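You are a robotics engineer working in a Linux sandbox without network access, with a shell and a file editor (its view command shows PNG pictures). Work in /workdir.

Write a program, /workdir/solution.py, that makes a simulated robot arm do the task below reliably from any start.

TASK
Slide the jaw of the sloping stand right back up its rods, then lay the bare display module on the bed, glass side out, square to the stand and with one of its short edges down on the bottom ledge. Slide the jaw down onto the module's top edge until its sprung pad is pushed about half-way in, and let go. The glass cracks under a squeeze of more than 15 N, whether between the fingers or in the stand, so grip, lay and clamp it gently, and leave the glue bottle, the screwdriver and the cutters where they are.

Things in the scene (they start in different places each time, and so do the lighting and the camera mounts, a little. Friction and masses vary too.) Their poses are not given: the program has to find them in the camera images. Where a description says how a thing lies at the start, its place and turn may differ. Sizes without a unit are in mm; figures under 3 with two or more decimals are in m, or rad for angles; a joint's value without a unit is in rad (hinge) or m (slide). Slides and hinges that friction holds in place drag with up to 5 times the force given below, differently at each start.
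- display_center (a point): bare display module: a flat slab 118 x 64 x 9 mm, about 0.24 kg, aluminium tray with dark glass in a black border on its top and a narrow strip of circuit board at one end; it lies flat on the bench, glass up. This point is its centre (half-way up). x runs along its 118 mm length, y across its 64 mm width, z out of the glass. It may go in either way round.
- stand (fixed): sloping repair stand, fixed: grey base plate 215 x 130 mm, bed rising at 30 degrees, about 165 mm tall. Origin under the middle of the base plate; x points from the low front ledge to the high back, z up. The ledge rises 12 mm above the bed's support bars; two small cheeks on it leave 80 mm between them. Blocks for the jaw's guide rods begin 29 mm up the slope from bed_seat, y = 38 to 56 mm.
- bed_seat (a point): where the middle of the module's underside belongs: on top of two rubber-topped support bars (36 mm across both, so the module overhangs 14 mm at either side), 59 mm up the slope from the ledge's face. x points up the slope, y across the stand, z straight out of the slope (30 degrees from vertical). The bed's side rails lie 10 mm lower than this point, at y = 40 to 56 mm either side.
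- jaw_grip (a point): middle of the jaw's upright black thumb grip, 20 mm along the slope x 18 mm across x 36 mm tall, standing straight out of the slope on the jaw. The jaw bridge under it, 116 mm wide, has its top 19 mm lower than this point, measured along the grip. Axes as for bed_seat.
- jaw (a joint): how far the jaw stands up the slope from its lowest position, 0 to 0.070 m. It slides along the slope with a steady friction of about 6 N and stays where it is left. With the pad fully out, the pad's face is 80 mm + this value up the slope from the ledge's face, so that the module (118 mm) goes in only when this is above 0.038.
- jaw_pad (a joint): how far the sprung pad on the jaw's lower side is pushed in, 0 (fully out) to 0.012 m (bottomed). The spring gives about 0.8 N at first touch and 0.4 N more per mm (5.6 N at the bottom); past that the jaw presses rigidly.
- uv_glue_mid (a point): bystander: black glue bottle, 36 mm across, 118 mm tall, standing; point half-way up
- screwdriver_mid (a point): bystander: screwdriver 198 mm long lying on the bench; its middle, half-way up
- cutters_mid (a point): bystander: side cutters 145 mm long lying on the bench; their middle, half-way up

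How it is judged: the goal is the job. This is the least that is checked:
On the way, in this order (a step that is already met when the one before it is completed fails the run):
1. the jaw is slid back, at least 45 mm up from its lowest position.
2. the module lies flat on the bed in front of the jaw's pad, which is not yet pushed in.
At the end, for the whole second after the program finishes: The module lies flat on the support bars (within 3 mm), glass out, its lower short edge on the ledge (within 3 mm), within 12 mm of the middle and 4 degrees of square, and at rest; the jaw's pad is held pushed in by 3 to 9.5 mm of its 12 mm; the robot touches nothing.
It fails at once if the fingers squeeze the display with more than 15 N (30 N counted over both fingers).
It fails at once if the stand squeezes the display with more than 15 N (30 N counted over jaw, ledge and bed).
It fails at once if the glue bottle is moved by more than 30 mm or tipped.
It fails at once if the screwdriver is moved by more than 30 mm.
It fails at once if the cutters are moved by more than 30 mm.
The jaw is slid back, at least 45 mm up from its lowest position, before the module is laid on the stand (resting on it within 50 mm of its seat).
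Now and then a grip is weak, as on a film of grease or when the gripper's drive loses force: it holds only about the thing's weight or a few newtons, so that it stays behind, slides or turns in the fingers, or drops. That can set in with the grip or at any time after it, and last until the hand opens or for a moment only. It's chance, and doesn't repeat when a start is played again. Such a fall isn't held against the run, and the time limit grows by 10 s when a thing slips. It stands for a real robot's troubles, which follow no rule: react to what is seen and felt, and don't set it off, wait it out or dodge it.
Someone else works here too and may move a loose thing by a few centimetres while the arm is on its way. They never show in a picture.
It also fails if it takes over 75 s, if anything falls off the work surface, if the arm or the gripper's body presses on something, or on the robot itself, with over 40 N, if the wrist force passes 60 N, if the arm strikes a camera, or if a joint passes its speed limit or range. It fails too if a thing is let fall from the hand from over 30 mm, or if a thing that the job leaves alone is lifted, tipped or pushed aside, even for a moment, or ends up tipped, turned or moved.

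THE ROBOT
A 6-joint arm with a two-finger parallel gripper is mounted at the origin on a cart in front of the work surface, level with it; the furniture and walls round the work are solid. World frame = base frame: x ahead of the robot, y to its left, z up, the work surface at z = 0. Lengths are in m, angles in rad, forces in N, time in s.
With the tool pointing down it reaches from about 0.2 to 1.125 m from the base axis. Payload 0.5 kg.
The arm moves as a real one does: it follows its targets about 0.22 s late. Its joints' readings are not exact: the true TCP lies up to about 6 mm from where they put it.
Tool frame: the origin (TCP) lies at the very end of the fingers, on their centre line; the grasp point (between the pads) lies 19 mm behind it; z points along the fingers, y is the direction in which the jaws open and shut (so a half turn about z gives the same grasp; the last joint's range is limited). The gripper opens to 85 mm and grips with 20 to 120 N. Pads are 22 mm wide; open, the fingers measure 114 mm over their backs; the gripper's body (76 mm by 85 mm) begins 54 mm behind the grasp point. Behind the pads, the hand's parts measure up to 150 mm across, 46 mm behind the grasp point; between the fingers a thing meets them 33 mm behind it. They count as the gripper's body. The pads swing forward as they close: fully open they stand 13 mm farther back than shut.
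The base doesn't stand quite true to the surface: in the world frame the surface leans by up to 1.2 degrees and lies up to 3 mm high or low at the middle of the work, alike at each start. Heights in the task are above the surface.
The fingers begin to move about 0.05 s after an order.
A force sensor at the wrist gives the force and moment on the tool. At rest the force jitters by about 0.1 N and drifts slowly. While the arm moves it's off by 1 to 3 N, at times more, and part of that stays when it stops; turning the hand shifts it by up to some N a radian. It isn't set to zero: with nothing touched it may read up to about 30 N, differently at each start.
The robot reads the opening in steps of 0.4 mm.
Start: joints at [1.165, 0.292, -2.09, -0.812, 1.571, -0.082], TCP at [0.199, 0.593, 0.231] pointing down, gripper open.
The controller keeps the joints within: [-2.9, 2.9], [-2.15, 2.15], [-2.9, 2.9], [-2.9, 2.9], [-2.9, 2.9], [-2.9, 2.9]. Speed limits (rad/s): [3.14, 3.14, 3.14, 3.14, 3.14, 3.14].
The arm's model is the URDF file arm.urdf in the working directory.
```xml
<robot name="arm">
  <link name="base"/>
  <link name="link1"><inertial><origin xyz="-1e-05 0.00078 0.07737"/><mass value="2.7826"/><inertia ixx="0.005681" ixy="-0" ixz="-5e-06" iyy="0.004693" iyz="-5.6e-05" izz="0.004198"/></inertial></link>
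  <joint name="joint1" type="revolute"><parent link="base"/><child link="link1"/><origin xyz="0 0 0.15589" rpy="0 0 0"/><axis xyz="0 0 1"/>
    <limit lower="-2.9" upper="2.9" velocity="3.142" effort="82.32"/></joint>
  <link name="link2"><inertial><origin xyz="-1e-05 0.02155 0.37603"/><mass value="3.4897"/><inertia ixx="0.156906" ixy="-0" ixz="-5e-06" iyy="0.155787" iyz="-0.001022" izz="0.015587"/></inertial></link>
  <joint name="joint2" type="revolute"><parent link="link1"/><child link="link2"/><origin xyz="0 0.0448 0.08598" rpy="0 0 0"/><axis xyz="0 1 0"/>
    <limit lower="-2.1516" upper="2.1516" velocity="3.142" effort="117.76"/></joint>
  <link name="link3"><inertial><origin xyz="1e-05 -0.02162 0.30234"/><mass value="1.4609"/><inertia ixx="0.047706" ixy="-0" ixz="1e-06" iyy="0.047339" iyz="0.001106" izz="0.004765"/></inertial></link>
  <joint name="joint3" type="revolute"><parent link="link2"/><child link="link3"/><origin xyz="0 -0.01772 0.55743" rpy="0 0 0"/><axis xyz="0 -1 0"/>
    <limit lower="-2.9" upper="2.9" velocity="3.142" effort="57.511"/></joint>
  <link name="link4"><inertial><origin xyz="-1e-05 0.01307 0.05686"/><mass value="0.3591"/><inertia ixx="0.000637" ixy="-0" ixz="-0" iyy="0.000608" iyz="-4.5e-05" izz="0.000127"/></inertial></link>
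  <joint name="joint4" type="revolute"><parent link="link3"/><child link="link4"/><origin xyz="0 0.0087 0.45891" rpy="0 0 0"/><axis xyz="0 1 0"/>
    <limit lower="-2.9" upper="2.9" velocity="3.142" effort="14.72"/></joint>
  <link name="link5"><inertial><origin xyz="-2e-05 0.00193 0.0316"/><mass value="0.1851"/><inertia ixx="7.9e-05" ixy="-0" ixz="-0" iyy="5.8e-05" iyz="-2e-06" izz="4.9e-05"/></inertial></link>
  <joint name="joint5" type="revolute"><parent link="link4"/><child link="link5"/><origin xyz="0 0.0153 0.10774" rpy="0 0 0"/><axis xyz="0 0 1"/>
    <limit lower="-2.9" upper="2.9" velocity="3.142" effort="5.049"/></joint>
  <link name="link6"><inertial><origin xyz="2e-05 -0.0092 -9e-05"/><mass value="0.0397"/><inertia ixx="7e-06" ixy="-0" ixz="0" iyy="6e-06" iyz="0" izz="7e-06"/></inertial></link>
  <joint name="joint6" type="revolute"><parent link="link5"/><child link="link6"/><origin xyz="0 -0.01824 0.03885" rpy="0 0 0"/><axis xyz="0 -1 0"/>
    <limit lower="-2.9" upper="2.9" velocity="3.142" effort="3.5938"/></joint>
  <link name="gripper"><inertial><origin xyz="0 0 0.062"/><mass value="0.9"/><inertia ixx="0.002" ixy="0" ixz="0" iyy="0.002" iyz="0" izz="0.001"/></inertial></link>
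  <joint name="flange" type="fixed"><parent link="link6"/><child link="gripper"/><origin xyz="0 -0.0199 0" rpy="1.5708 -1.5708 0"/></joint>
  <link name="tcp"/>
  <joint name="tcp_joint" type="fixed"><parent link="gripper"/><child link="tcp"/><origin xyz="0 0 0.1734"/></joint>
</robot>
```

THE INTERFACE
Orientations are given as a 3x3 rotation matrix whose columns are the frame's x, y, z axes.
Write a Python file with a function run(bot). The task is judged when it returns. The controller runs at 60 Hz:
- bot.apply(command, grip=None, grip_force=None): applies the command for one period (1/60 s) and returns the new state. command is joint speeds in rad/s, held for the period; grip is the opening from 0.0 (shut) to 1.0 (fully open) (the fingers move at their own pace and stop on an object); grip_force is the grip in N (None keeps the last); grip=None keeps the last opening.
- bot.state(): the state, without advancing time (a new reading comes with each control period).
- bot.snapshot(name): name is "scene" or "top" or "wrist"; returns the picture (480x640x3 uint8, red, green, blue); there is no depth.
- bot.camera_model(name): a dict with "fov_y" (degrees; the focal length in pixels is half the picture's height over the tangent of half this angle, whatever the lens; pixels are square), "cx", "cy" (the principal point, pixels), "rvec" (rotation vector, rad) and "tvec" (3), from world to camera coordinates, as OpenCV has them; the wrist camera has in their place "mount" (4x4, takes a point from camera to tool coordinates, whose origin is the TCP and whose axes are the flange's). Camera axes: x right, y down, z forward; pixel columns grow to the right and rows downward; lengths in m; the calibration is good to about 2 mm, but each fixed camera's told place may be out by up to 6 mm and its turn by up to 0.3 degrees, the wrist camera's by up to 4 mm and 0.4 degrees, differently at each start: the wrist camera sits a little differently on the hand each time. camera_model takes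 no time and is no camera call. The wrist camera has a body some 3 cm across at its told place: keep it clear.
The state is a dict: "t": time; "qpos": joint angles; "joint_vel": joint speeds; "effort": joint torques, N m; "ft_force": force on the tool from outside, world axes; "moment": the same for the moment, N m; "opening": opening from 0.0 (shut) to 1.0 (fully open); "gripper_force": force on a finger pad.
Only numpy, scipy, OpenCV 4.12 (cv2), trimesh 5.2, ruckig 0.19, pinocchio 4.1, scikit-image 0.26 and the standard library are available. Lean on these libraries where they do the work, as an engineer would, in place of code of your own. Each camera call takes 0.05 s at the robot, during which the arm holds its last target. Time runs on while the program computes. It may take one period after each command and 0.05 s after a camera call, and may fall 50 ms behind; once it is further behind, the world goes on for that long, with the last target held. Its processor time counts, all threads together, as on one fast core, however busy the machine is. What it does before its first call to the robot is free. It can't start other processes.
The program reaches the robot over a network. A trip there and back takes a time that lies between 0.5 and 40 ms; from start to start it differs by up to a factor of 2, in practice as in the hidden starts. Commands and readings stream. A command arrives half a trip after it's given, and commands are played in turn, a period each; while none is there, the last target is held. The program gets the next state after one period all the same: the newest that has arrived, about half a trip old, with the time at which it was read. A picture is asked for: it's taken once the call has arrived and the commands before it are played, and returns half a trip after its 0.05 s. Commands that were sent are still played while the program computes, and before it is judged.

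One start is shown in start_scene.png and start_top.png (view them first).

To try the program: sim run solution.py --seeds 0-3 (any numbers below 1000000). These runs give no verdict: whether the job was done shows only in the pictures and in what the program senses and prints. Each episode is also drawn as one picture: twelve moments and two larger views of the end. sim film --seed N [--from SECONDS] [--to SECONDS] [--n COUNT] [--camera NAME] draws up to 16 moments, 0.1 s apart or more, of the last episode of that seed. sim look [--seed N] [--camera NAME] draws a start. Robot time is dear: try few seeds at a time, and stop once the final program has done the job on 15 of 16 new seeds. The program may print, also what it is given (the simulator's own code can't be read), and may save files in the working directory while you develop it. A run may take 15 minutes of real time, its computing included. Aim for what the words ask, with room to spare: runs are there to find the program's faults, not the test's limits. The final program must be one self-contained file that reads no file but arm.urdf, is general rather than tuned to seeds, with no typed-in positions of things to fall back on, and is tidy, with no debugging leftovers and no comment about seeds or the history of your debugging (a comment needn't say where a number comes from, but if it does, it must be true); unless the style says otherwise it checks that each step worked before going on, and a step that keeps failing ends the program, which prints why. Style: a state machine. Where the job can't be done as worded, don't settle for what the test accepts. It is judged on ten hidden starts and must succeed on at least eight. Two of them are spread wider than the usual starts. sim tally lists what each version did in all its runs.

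View /workdir/start_scene.png

View /workdir/start_top.png

```bash
cd /workdir; ls -la; sim --help; cat arm.urdf | head -50; nproc; which python python3
```

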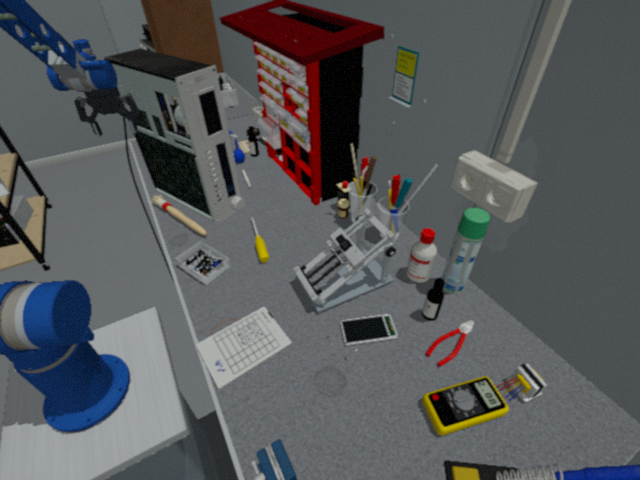

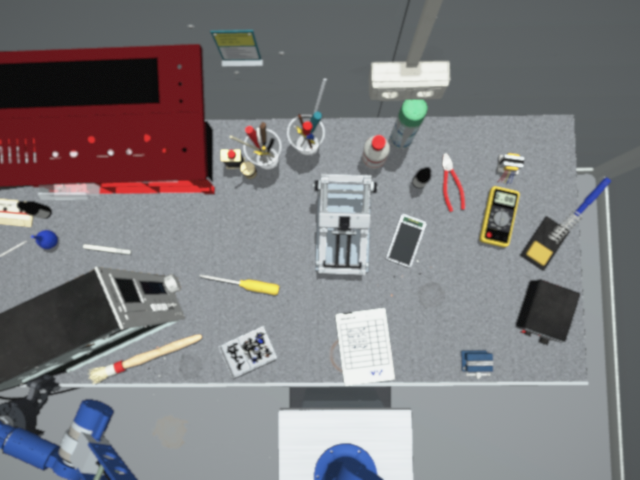

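```text
total 820
drwxr-xr-x  3 agent agent   4096 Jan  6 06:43 .
drwxr-xr-x 23 root  root    4096 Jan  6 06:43 ..
-rw-r--r--  1 agent agent   3021 Jan  1  1970 arm.urdf
drwxr-xr-x  2 agent agent   4096 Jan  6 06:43 pics
-rw-r--r--  1 agent agent 492747 Jan  1  1970 start_scene.png
-rw-r--r--  1 agent agent 326703 Jan  1  1970 start_top.png
usage: sim [-h] {run,look,film,tally} ...

positional arguments:
  {run,look,film,tally}

options:
  -h, --help            show this help message and exit
<robot name="arm">
  <link name="base"/>
  <link name="link1"><inertial><origin xyz="-1e-05 0.00078 0.07737"/><mass value="2.7826"/><inertia ixx="0.005681" ixy="-0" ixz="-5e-06" iyy="0.004693" iyz="-5.6e-05" izz="0.004198"/></inertial></link>
  <joint name="joint1" type="revolute"><parent link="base"/><child link="link1"/><origin xyz="0 0 0.15589" rpy="0 0 0"/><axis xyz="0 0 1"/>
    <limit lower="-2.9" upper="2.9" velocity="3.142" effort="82.32"/></joint>
  <link name="link2"><inertial><origin xyz="-1e-05 0.02155 0.37603"/><mass value="3.4897"/><inertia ixx="0.156906" ixy="-0" ixz="-5e-06" iyy="0.155787" iyz="-0.001022" izz="0.015587"/></inertial></link>
  <joint name="joint2" type="revolute"><parent link="link1"/><child link="link2"/><origin xyz="0 0.0448 0.08598" rpy="0 0 0"/><axis xyz="0 1 0"/>
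    <limit lower="-2.1516" upper="2.1516" velocity="3.142" effort="117.76"/></joint>
  <link name="link3"><inertial><origin xyz="1e-05 -0.02162 0.30234"/><mass value="1.4609"/><inertia ixx="0.047706" ixy="-0" ixz="1e-06" iyy="0.047339" iyz="0.001106" izz="0.004765"/></inertial></link>
  <joint name="joint3" type="revolute"><parent link="link2"/><child link="link3"/><origin xyz="0 -0.01772 0.55743" rpy="0 0 0"/><axis xyz="0 -1 0"/>
    <limit lower="-2.9" upper="2.9" velocity="3.142" effort="57.511"/></joint>
  <link name="link4"><inertial><origin xyz="-1e-05 0.01307 0.05686"/><mass value="0.3591"/><inertia ixx="0.000637" ixy="-0" ixz="-0" iyy="0.000608" iyz="-4.5e-05" izz="0.000127"/></inertial></link>
  <joint name="joint4" type="revolute"><parent link="link3"/><child link="link4"/><origin xyz="0 0.0087 0.45891" rpy="0 0 0"/><axis xyz="0 1 0"/>
    <limit lower="-2.9" upper="2.9" velocity="3.142" effort="14.72"/></joint>
  <link name="link5"><inertial><origin xyz="-2e-05 0.00193 0.0316"/><mass value="0.1851"/><inertia ixx="7.9e-05" ixy="-0" ixz="-0" iyy="5.8e-05" iyz="-2e-06" izz="4.9e-05"/></inertial></link>
  <joint name="joint5" type="revolute"><parent link="link4"/><child link="link5"/><origin xyz="0 0.0153 0.10774" rpy="0 0 0"/><axis xyz="0 0 1"/>
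    <limit lower="-2.9" upper="2.9" velocity="3.142" effort="5.049"/></joint>
  <link name="link6"><inertial><origin xyz="2e-05 -0.0092 -9e-05"/><mass value="0.0397"/><inertia ixx="7e-06" ixy="-0" ixz="0" iyy="6e-06" iyz="0" izz="7e-06"/></inertial></link>
  <joint name="joint6" type="revolute"><parent link="link5"/><child link="link6"/><origin xyz="0 -0.01824 0.03885" rpy="0 0 0"/><axis xyz="0 -1 0"/>
    <limit lower="-2.9" upper="2.9" velocity="3.142" effort="3.5938"/></joint>
  <link name="gripper"><inertial><origin xyz="0 0 0.062"/><mass value="0.9"/><inertia ixx="0.002" ixy="0" ixz="0" iyy="0.002" iyz="0" izz="0.001"/></inertial></link>
  <joint name="flange" type="fixed"><parent link="link6"/><child link="gripper"/><origin xyz="0 -0.0199 0" rpy="1.5708 -1.5708 0"/></joint>
  <link name="tcp"/>
  <joint name="tcp_joint" type="fixed"><parent link="gripper"/><child link="tcp"/><origin xyz="0 0 0.1734"/></joint>
</robot>4
/bin/python
/bin/python3
```

```bash
cd /workdir; for c in run look film tally; do sim $c --help; done; ls pics; python -c "import matplotlib" ; python --version
```

```bash
cd /workdir; for s in 1 2 3 4 5 6; do sim look --seed $s --camera top; done; sim look --seed 1 --camera wrist; ls pics
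```

```text
usage: sim run [-h] [--seeds SEEDS] [--film] program

positional arguments:
  program

options:
  -h, --help     show this help message and exit
  --seeds SEEDS
  --film
usage: sim look [-h] [--seed SEED] [--camera CAMERA]

options:
  -h, --help       show this help message and exit
  --seed SEED
  --camera CAMERA
usage: sim film [-h] [--seed SEED] [--from START] [--to STOP] [--n N]
                [--camera CAMERA]

options:
  -h, --help       show this help message and exit
  --seed SEED
  --from START
  --to STOP
  --n N
  --camera CAMERA
usage: sim tally [-h] [program]

positional arguments:
  program

options:
  -h, --help  show this help message and exit
Python 3.13.15
Traceback (most recent call last):
  File "<string>", line 1, in <module>
    import matplotlib
ModuleNotFoundError: No module named 'matplotlib'
```

```text
picture: /workdir/pics/look_1.png
picture: /workdir/pics/look_2.png
picture: /workdir/pics/look_3.png
picture: /workdir/pics/look_4.png
picture: /workdir/pics/look_5.png
picture: /workdir/pics/look_6.png
picture: /workdir/pics/look_7.png
look_1.png
look_2.png
look_3.png
look_4.png
look_5.png
look_6.png
look_7.png
```

```bash
cd /workdir; python -c "
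import cv2,numpy as np
im=[cv2.imread(f'pics/look_{i}.png') for i in range(1,8)]
print([i.shape for i in im])
cv2.imwrite('m.png',np.vstack([np.hstack(im[0:3]),np.hstack(im[3:6])]))"
```

View /workdir/m.png

View /workdir/pics/look_7.png

```text
[(480, 640, 3), (480, 640, 3), (480, 640, 3), (480, 640, 3), (480, 640, 3), (480, 640, 3), (480, 640, 3)]
```

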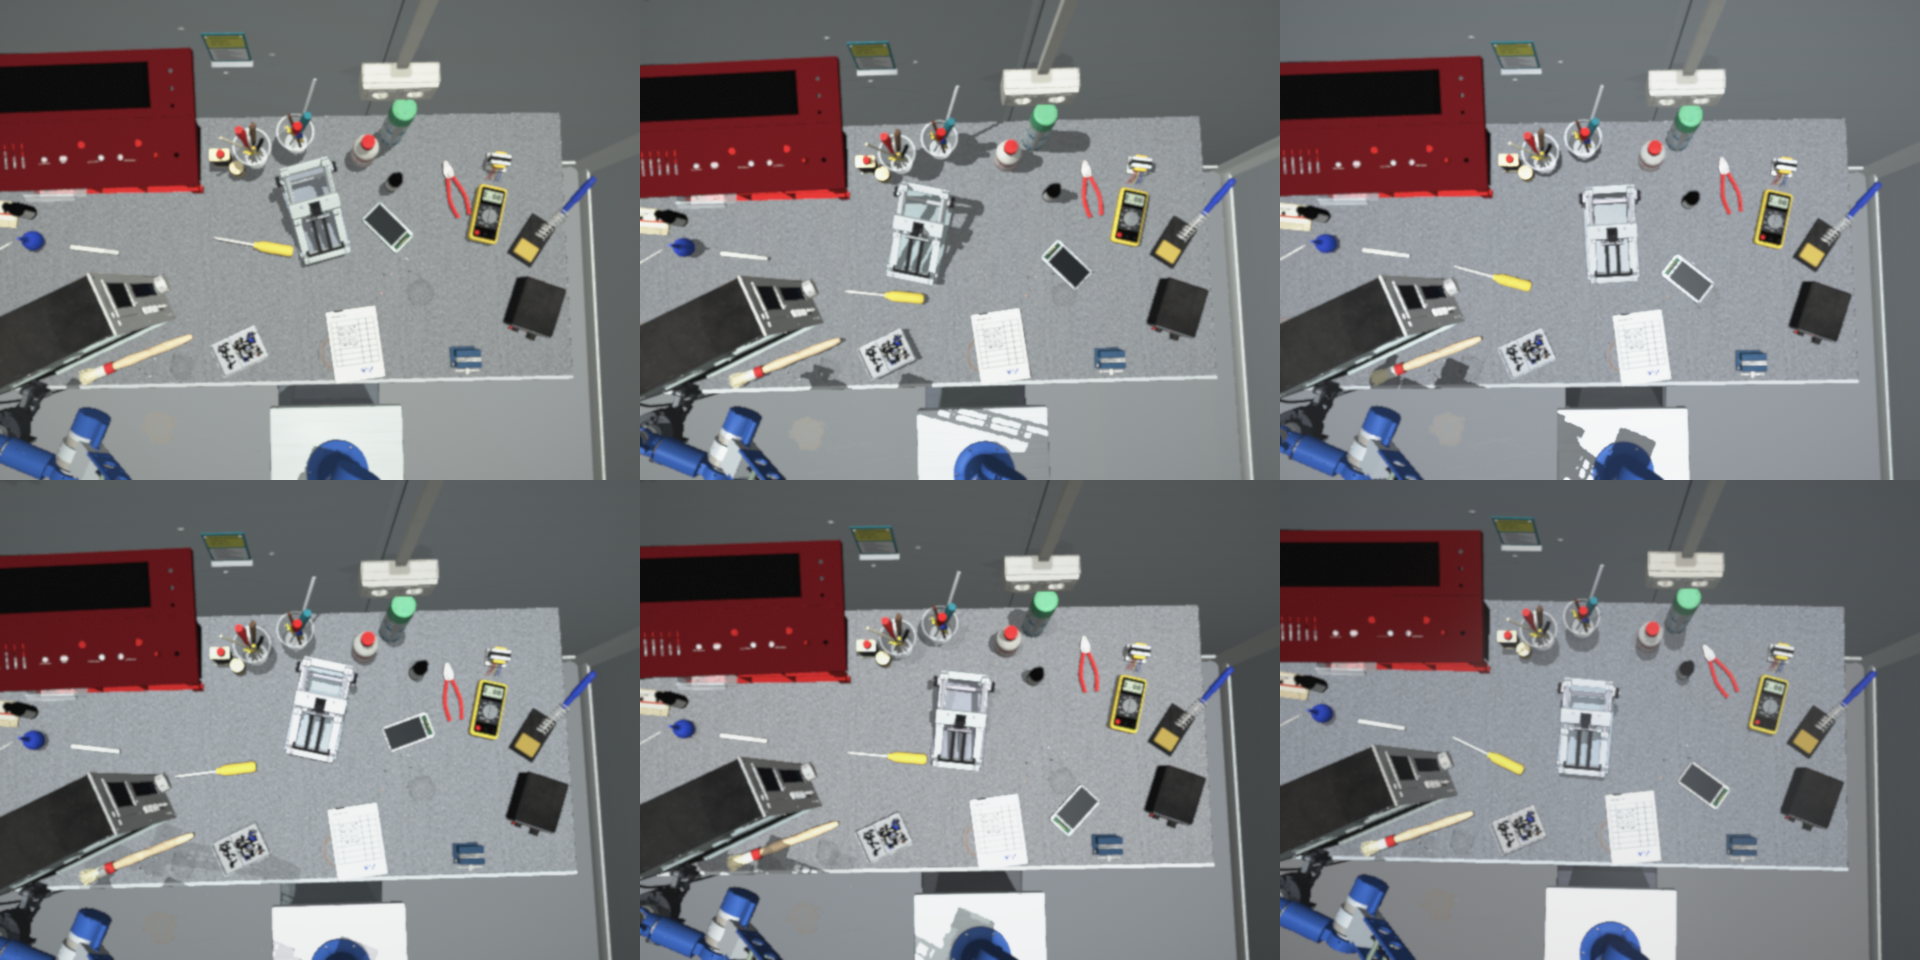

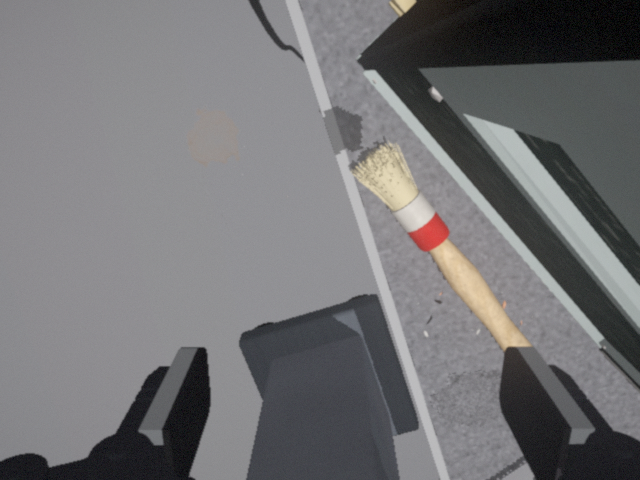

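```bash
cd /workdir; mkdir -p dev data; cat > dev/p0.py <<'E'
import numpy as np, pickle, cv2
def run(bot):
    np.set_printoptions(precision=4,suppress=True)
    print(bot.state())
    d={}
    for n in ('scene','top','wrist'):
        print(n,bot.camera_model(n)); d[n]=(bot.camera_model(n),bot.snapshot(n))
    pickle.dump(d,open('data/p0.pkl','wb'))
    for i in range(60):
        s=bot.apply(np.zeros(6),grip=0.0,grip_force=20)
        if i%3==0: print(round(s['t'],3),s['opening'],s['gripper_force'],s['ft_force'])
    for i in range(60):
        s=bot.apply(np.zeros(6),grip=1.0,grip_force=5)
        if i%3==0: print(round(s['t'],3),s['opening'],s['gripper_force'],s['ft_force'])
E
time sim run dev/p0.py --seeds 1
```

```text
seed 1: ran (3.46 s)
  peaks (forces smoothed over 0.04 s; joint_speed as a share of its limit): {'wrist_N': 0.15, 'joint_speed': 0.0}
  printed:
    {'t': 0.0, 'qpos': array([ 1.1652,  0.2927, -2.0917, -0.8111,  1.5708, -0.0818]), 'joint_vel': array([-0.0001,  0.0005, -0.0019,  0.    ,  0.0008,  0.001 ]), 'effort': array([  0.2418, -22.6634,  13.4589,  -1.7892,   0.0363,   0.021 ]), 'ft_force': array([ 1.4042, -8.6981, -3.9784]), 'moment': array([-0.0866,  0.0386, -0.0979]), 'gripper_force': 0.0, 'opening': 0.9981030444964871}
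    scene {'fov_y': 68.93122366840055, 'cx': 318.06816584348815, 'cy': 236.58626306218633, 'rvec': array([ 2.234 , -0.593 ,  0.2838]), 'tvec': array([-0.4724,  0.2998,  0.659 ])}
    top {'fov_y': 45.23246163039321, 'cx': 315.77015011065595, 'cy': 242.3519961283885, 'rvec': array([ 2.1706, -2.2116,  0.1042]), 'tvec': array([0.0584, 0.542 , 1.3745])}
    wrist {'fov_y': 50.15445922763147, 'cx': 323.3766648022016, 'cy': 238.51592805819757, 'mount': array([[-0.0006, -0.9447, -0.328 ,  0.0859],
           [ 1.    , -0.0006,  0.    , -0.0116],
           [-0.0003, -0.328 ,  0.9447, -0.142 ],
           [ 0.    ,  0.    ,  0.    ,  1.    ]])}
    0.175 0.9981030444964871 0.0 [ 1.4799 -8.4417 -3.8534]
    0.225 0.984367681498829 0.0 [ 1.5032 -8.7697 -4.1948]
    0.275 0.911112412177986 0.0 [ 1.2938 -8.8278 -4.3293]
    0.325 0.8287002341920374 0.0 [ 1.3466 -8.6257 -4.0369]
    0.375 0.746288056206089 0.0 [ 1.24   -8.727  -4.1454]
    0.425 0.6638758782201405 0.0 [ 1.3228 -8.6366 -4.1777]
    0.475 0.5768852459016394 0.0 [ 1.3505 -8.7078 -4.1002]
    0.525 0.4853161592505855 0.0 [ 1.5398 -8.6411 -4.0596]
    0.575 0.3937470725995316 0.0 [ 1.4031 -8.7738 -3.8471]
    0.625 0.29759953161592506 0.0 [ 1.5361 -8.5236 -4.1994]
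    0.675 0.2060304449648712 0.0 [ 1.1411 -8.691  -4.1124]
    0.725 0.11446135831381733 0.0 [ 1.3515 -8.751  -4.3801]
    0.775 0.022892271662763468 0.0 [ 1.3105 -8.6663 -4.2469]
    0.825 0.0 0.0 [ 1.3121 -8.8038 -4.0237]
    0.875 0.0 0.0 [ 1.1956 -8.7736 -4.0315]
    0.925 0.0 0.0 [ 1.2672 -8.5714 -3.9727]
    0.975 0.0 0.0 [ 1.3508 -8.8003 -4.2145]
    1.025 0.0 0.0 [ 1.2022 -8.6586 -4.1874]
    1.075 0.0 0.0 [ 1.4244 -8.5347 -3.9734]
    1.125 0.0 0.0 [ 1.4795 -8.6168 -4.0844]
    1.175 0.0 0.0 [ 1.2366 -8.447  -4.0423]
    1.225 0.01831381733021077 0.0 [ 1.2639 -8.8309 -4.0879]
    1.275 0.09614754098360655 0.0 [ 1.3151 -8.7339 -3.9055]
    1.325 0.18313817330210774 0.0 [ 1.1508 -8.3903 -3.9902]
    1.375 0.2747072599531616 0.0 [ 1.2505 -8.5901 -3.9552]
    1.425 0.36169789227166277 0.0 [ 1.3823 -8.6989 -3.9581]
    1.475 0.44868852459016395 0.0 [ 1.5323 -8.6074 -3.9068]
    1.525 0.5356791569086651 0.0 [ 1.448  -8.7467 -3.9879]
    1.575 0.6226697892271663 0.0 [ 1.4507 -8.7015 -4.1148]
    1.625 0.7096604215456674 0.0 [ 1.2983 -8.7498 -3.8831]
    1.675 0.792072599531616 0.0 [ 1.1867 -8.6781 -4.2066]
    1.725 0.8744847775175644 0.0 [ 1.3151 -8.7561 -4.0494]
    1.775 0.9477400468384075 0.0 [ 1.3614 -8.5683 -4.0023]
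    1.825 0.9981030444964871 0.0 [ 1.2522 -8.5663 -3.9591]
    1.875 0.9981030444964871 0.0 [ 1.566  -8.6931 -4.1179]
    1.925 0.9981030444964871 0.0 [ 1.3261 -8.8777 -3.9925]
    1.975 0.9981030444964871 0.0 [ 1.3743 -8.8059 -4.0003]
    2.025 0.9981030444964871 0.0 [ 1.2761 -8.7626 -4.0288]
    2.075 0.9981030444964871 0.0 [ 1.4053 -8.7221 -4.0498]
    2.125 0.9981030444964871 0.0 [ 1.4531 -8.7288 -3.9239]
seed 1 drawn, picture: /workdir/pics/film_1_1.png
1 run

real	0m24.595s
user	0m0.051s
sys	0m0.008s
```

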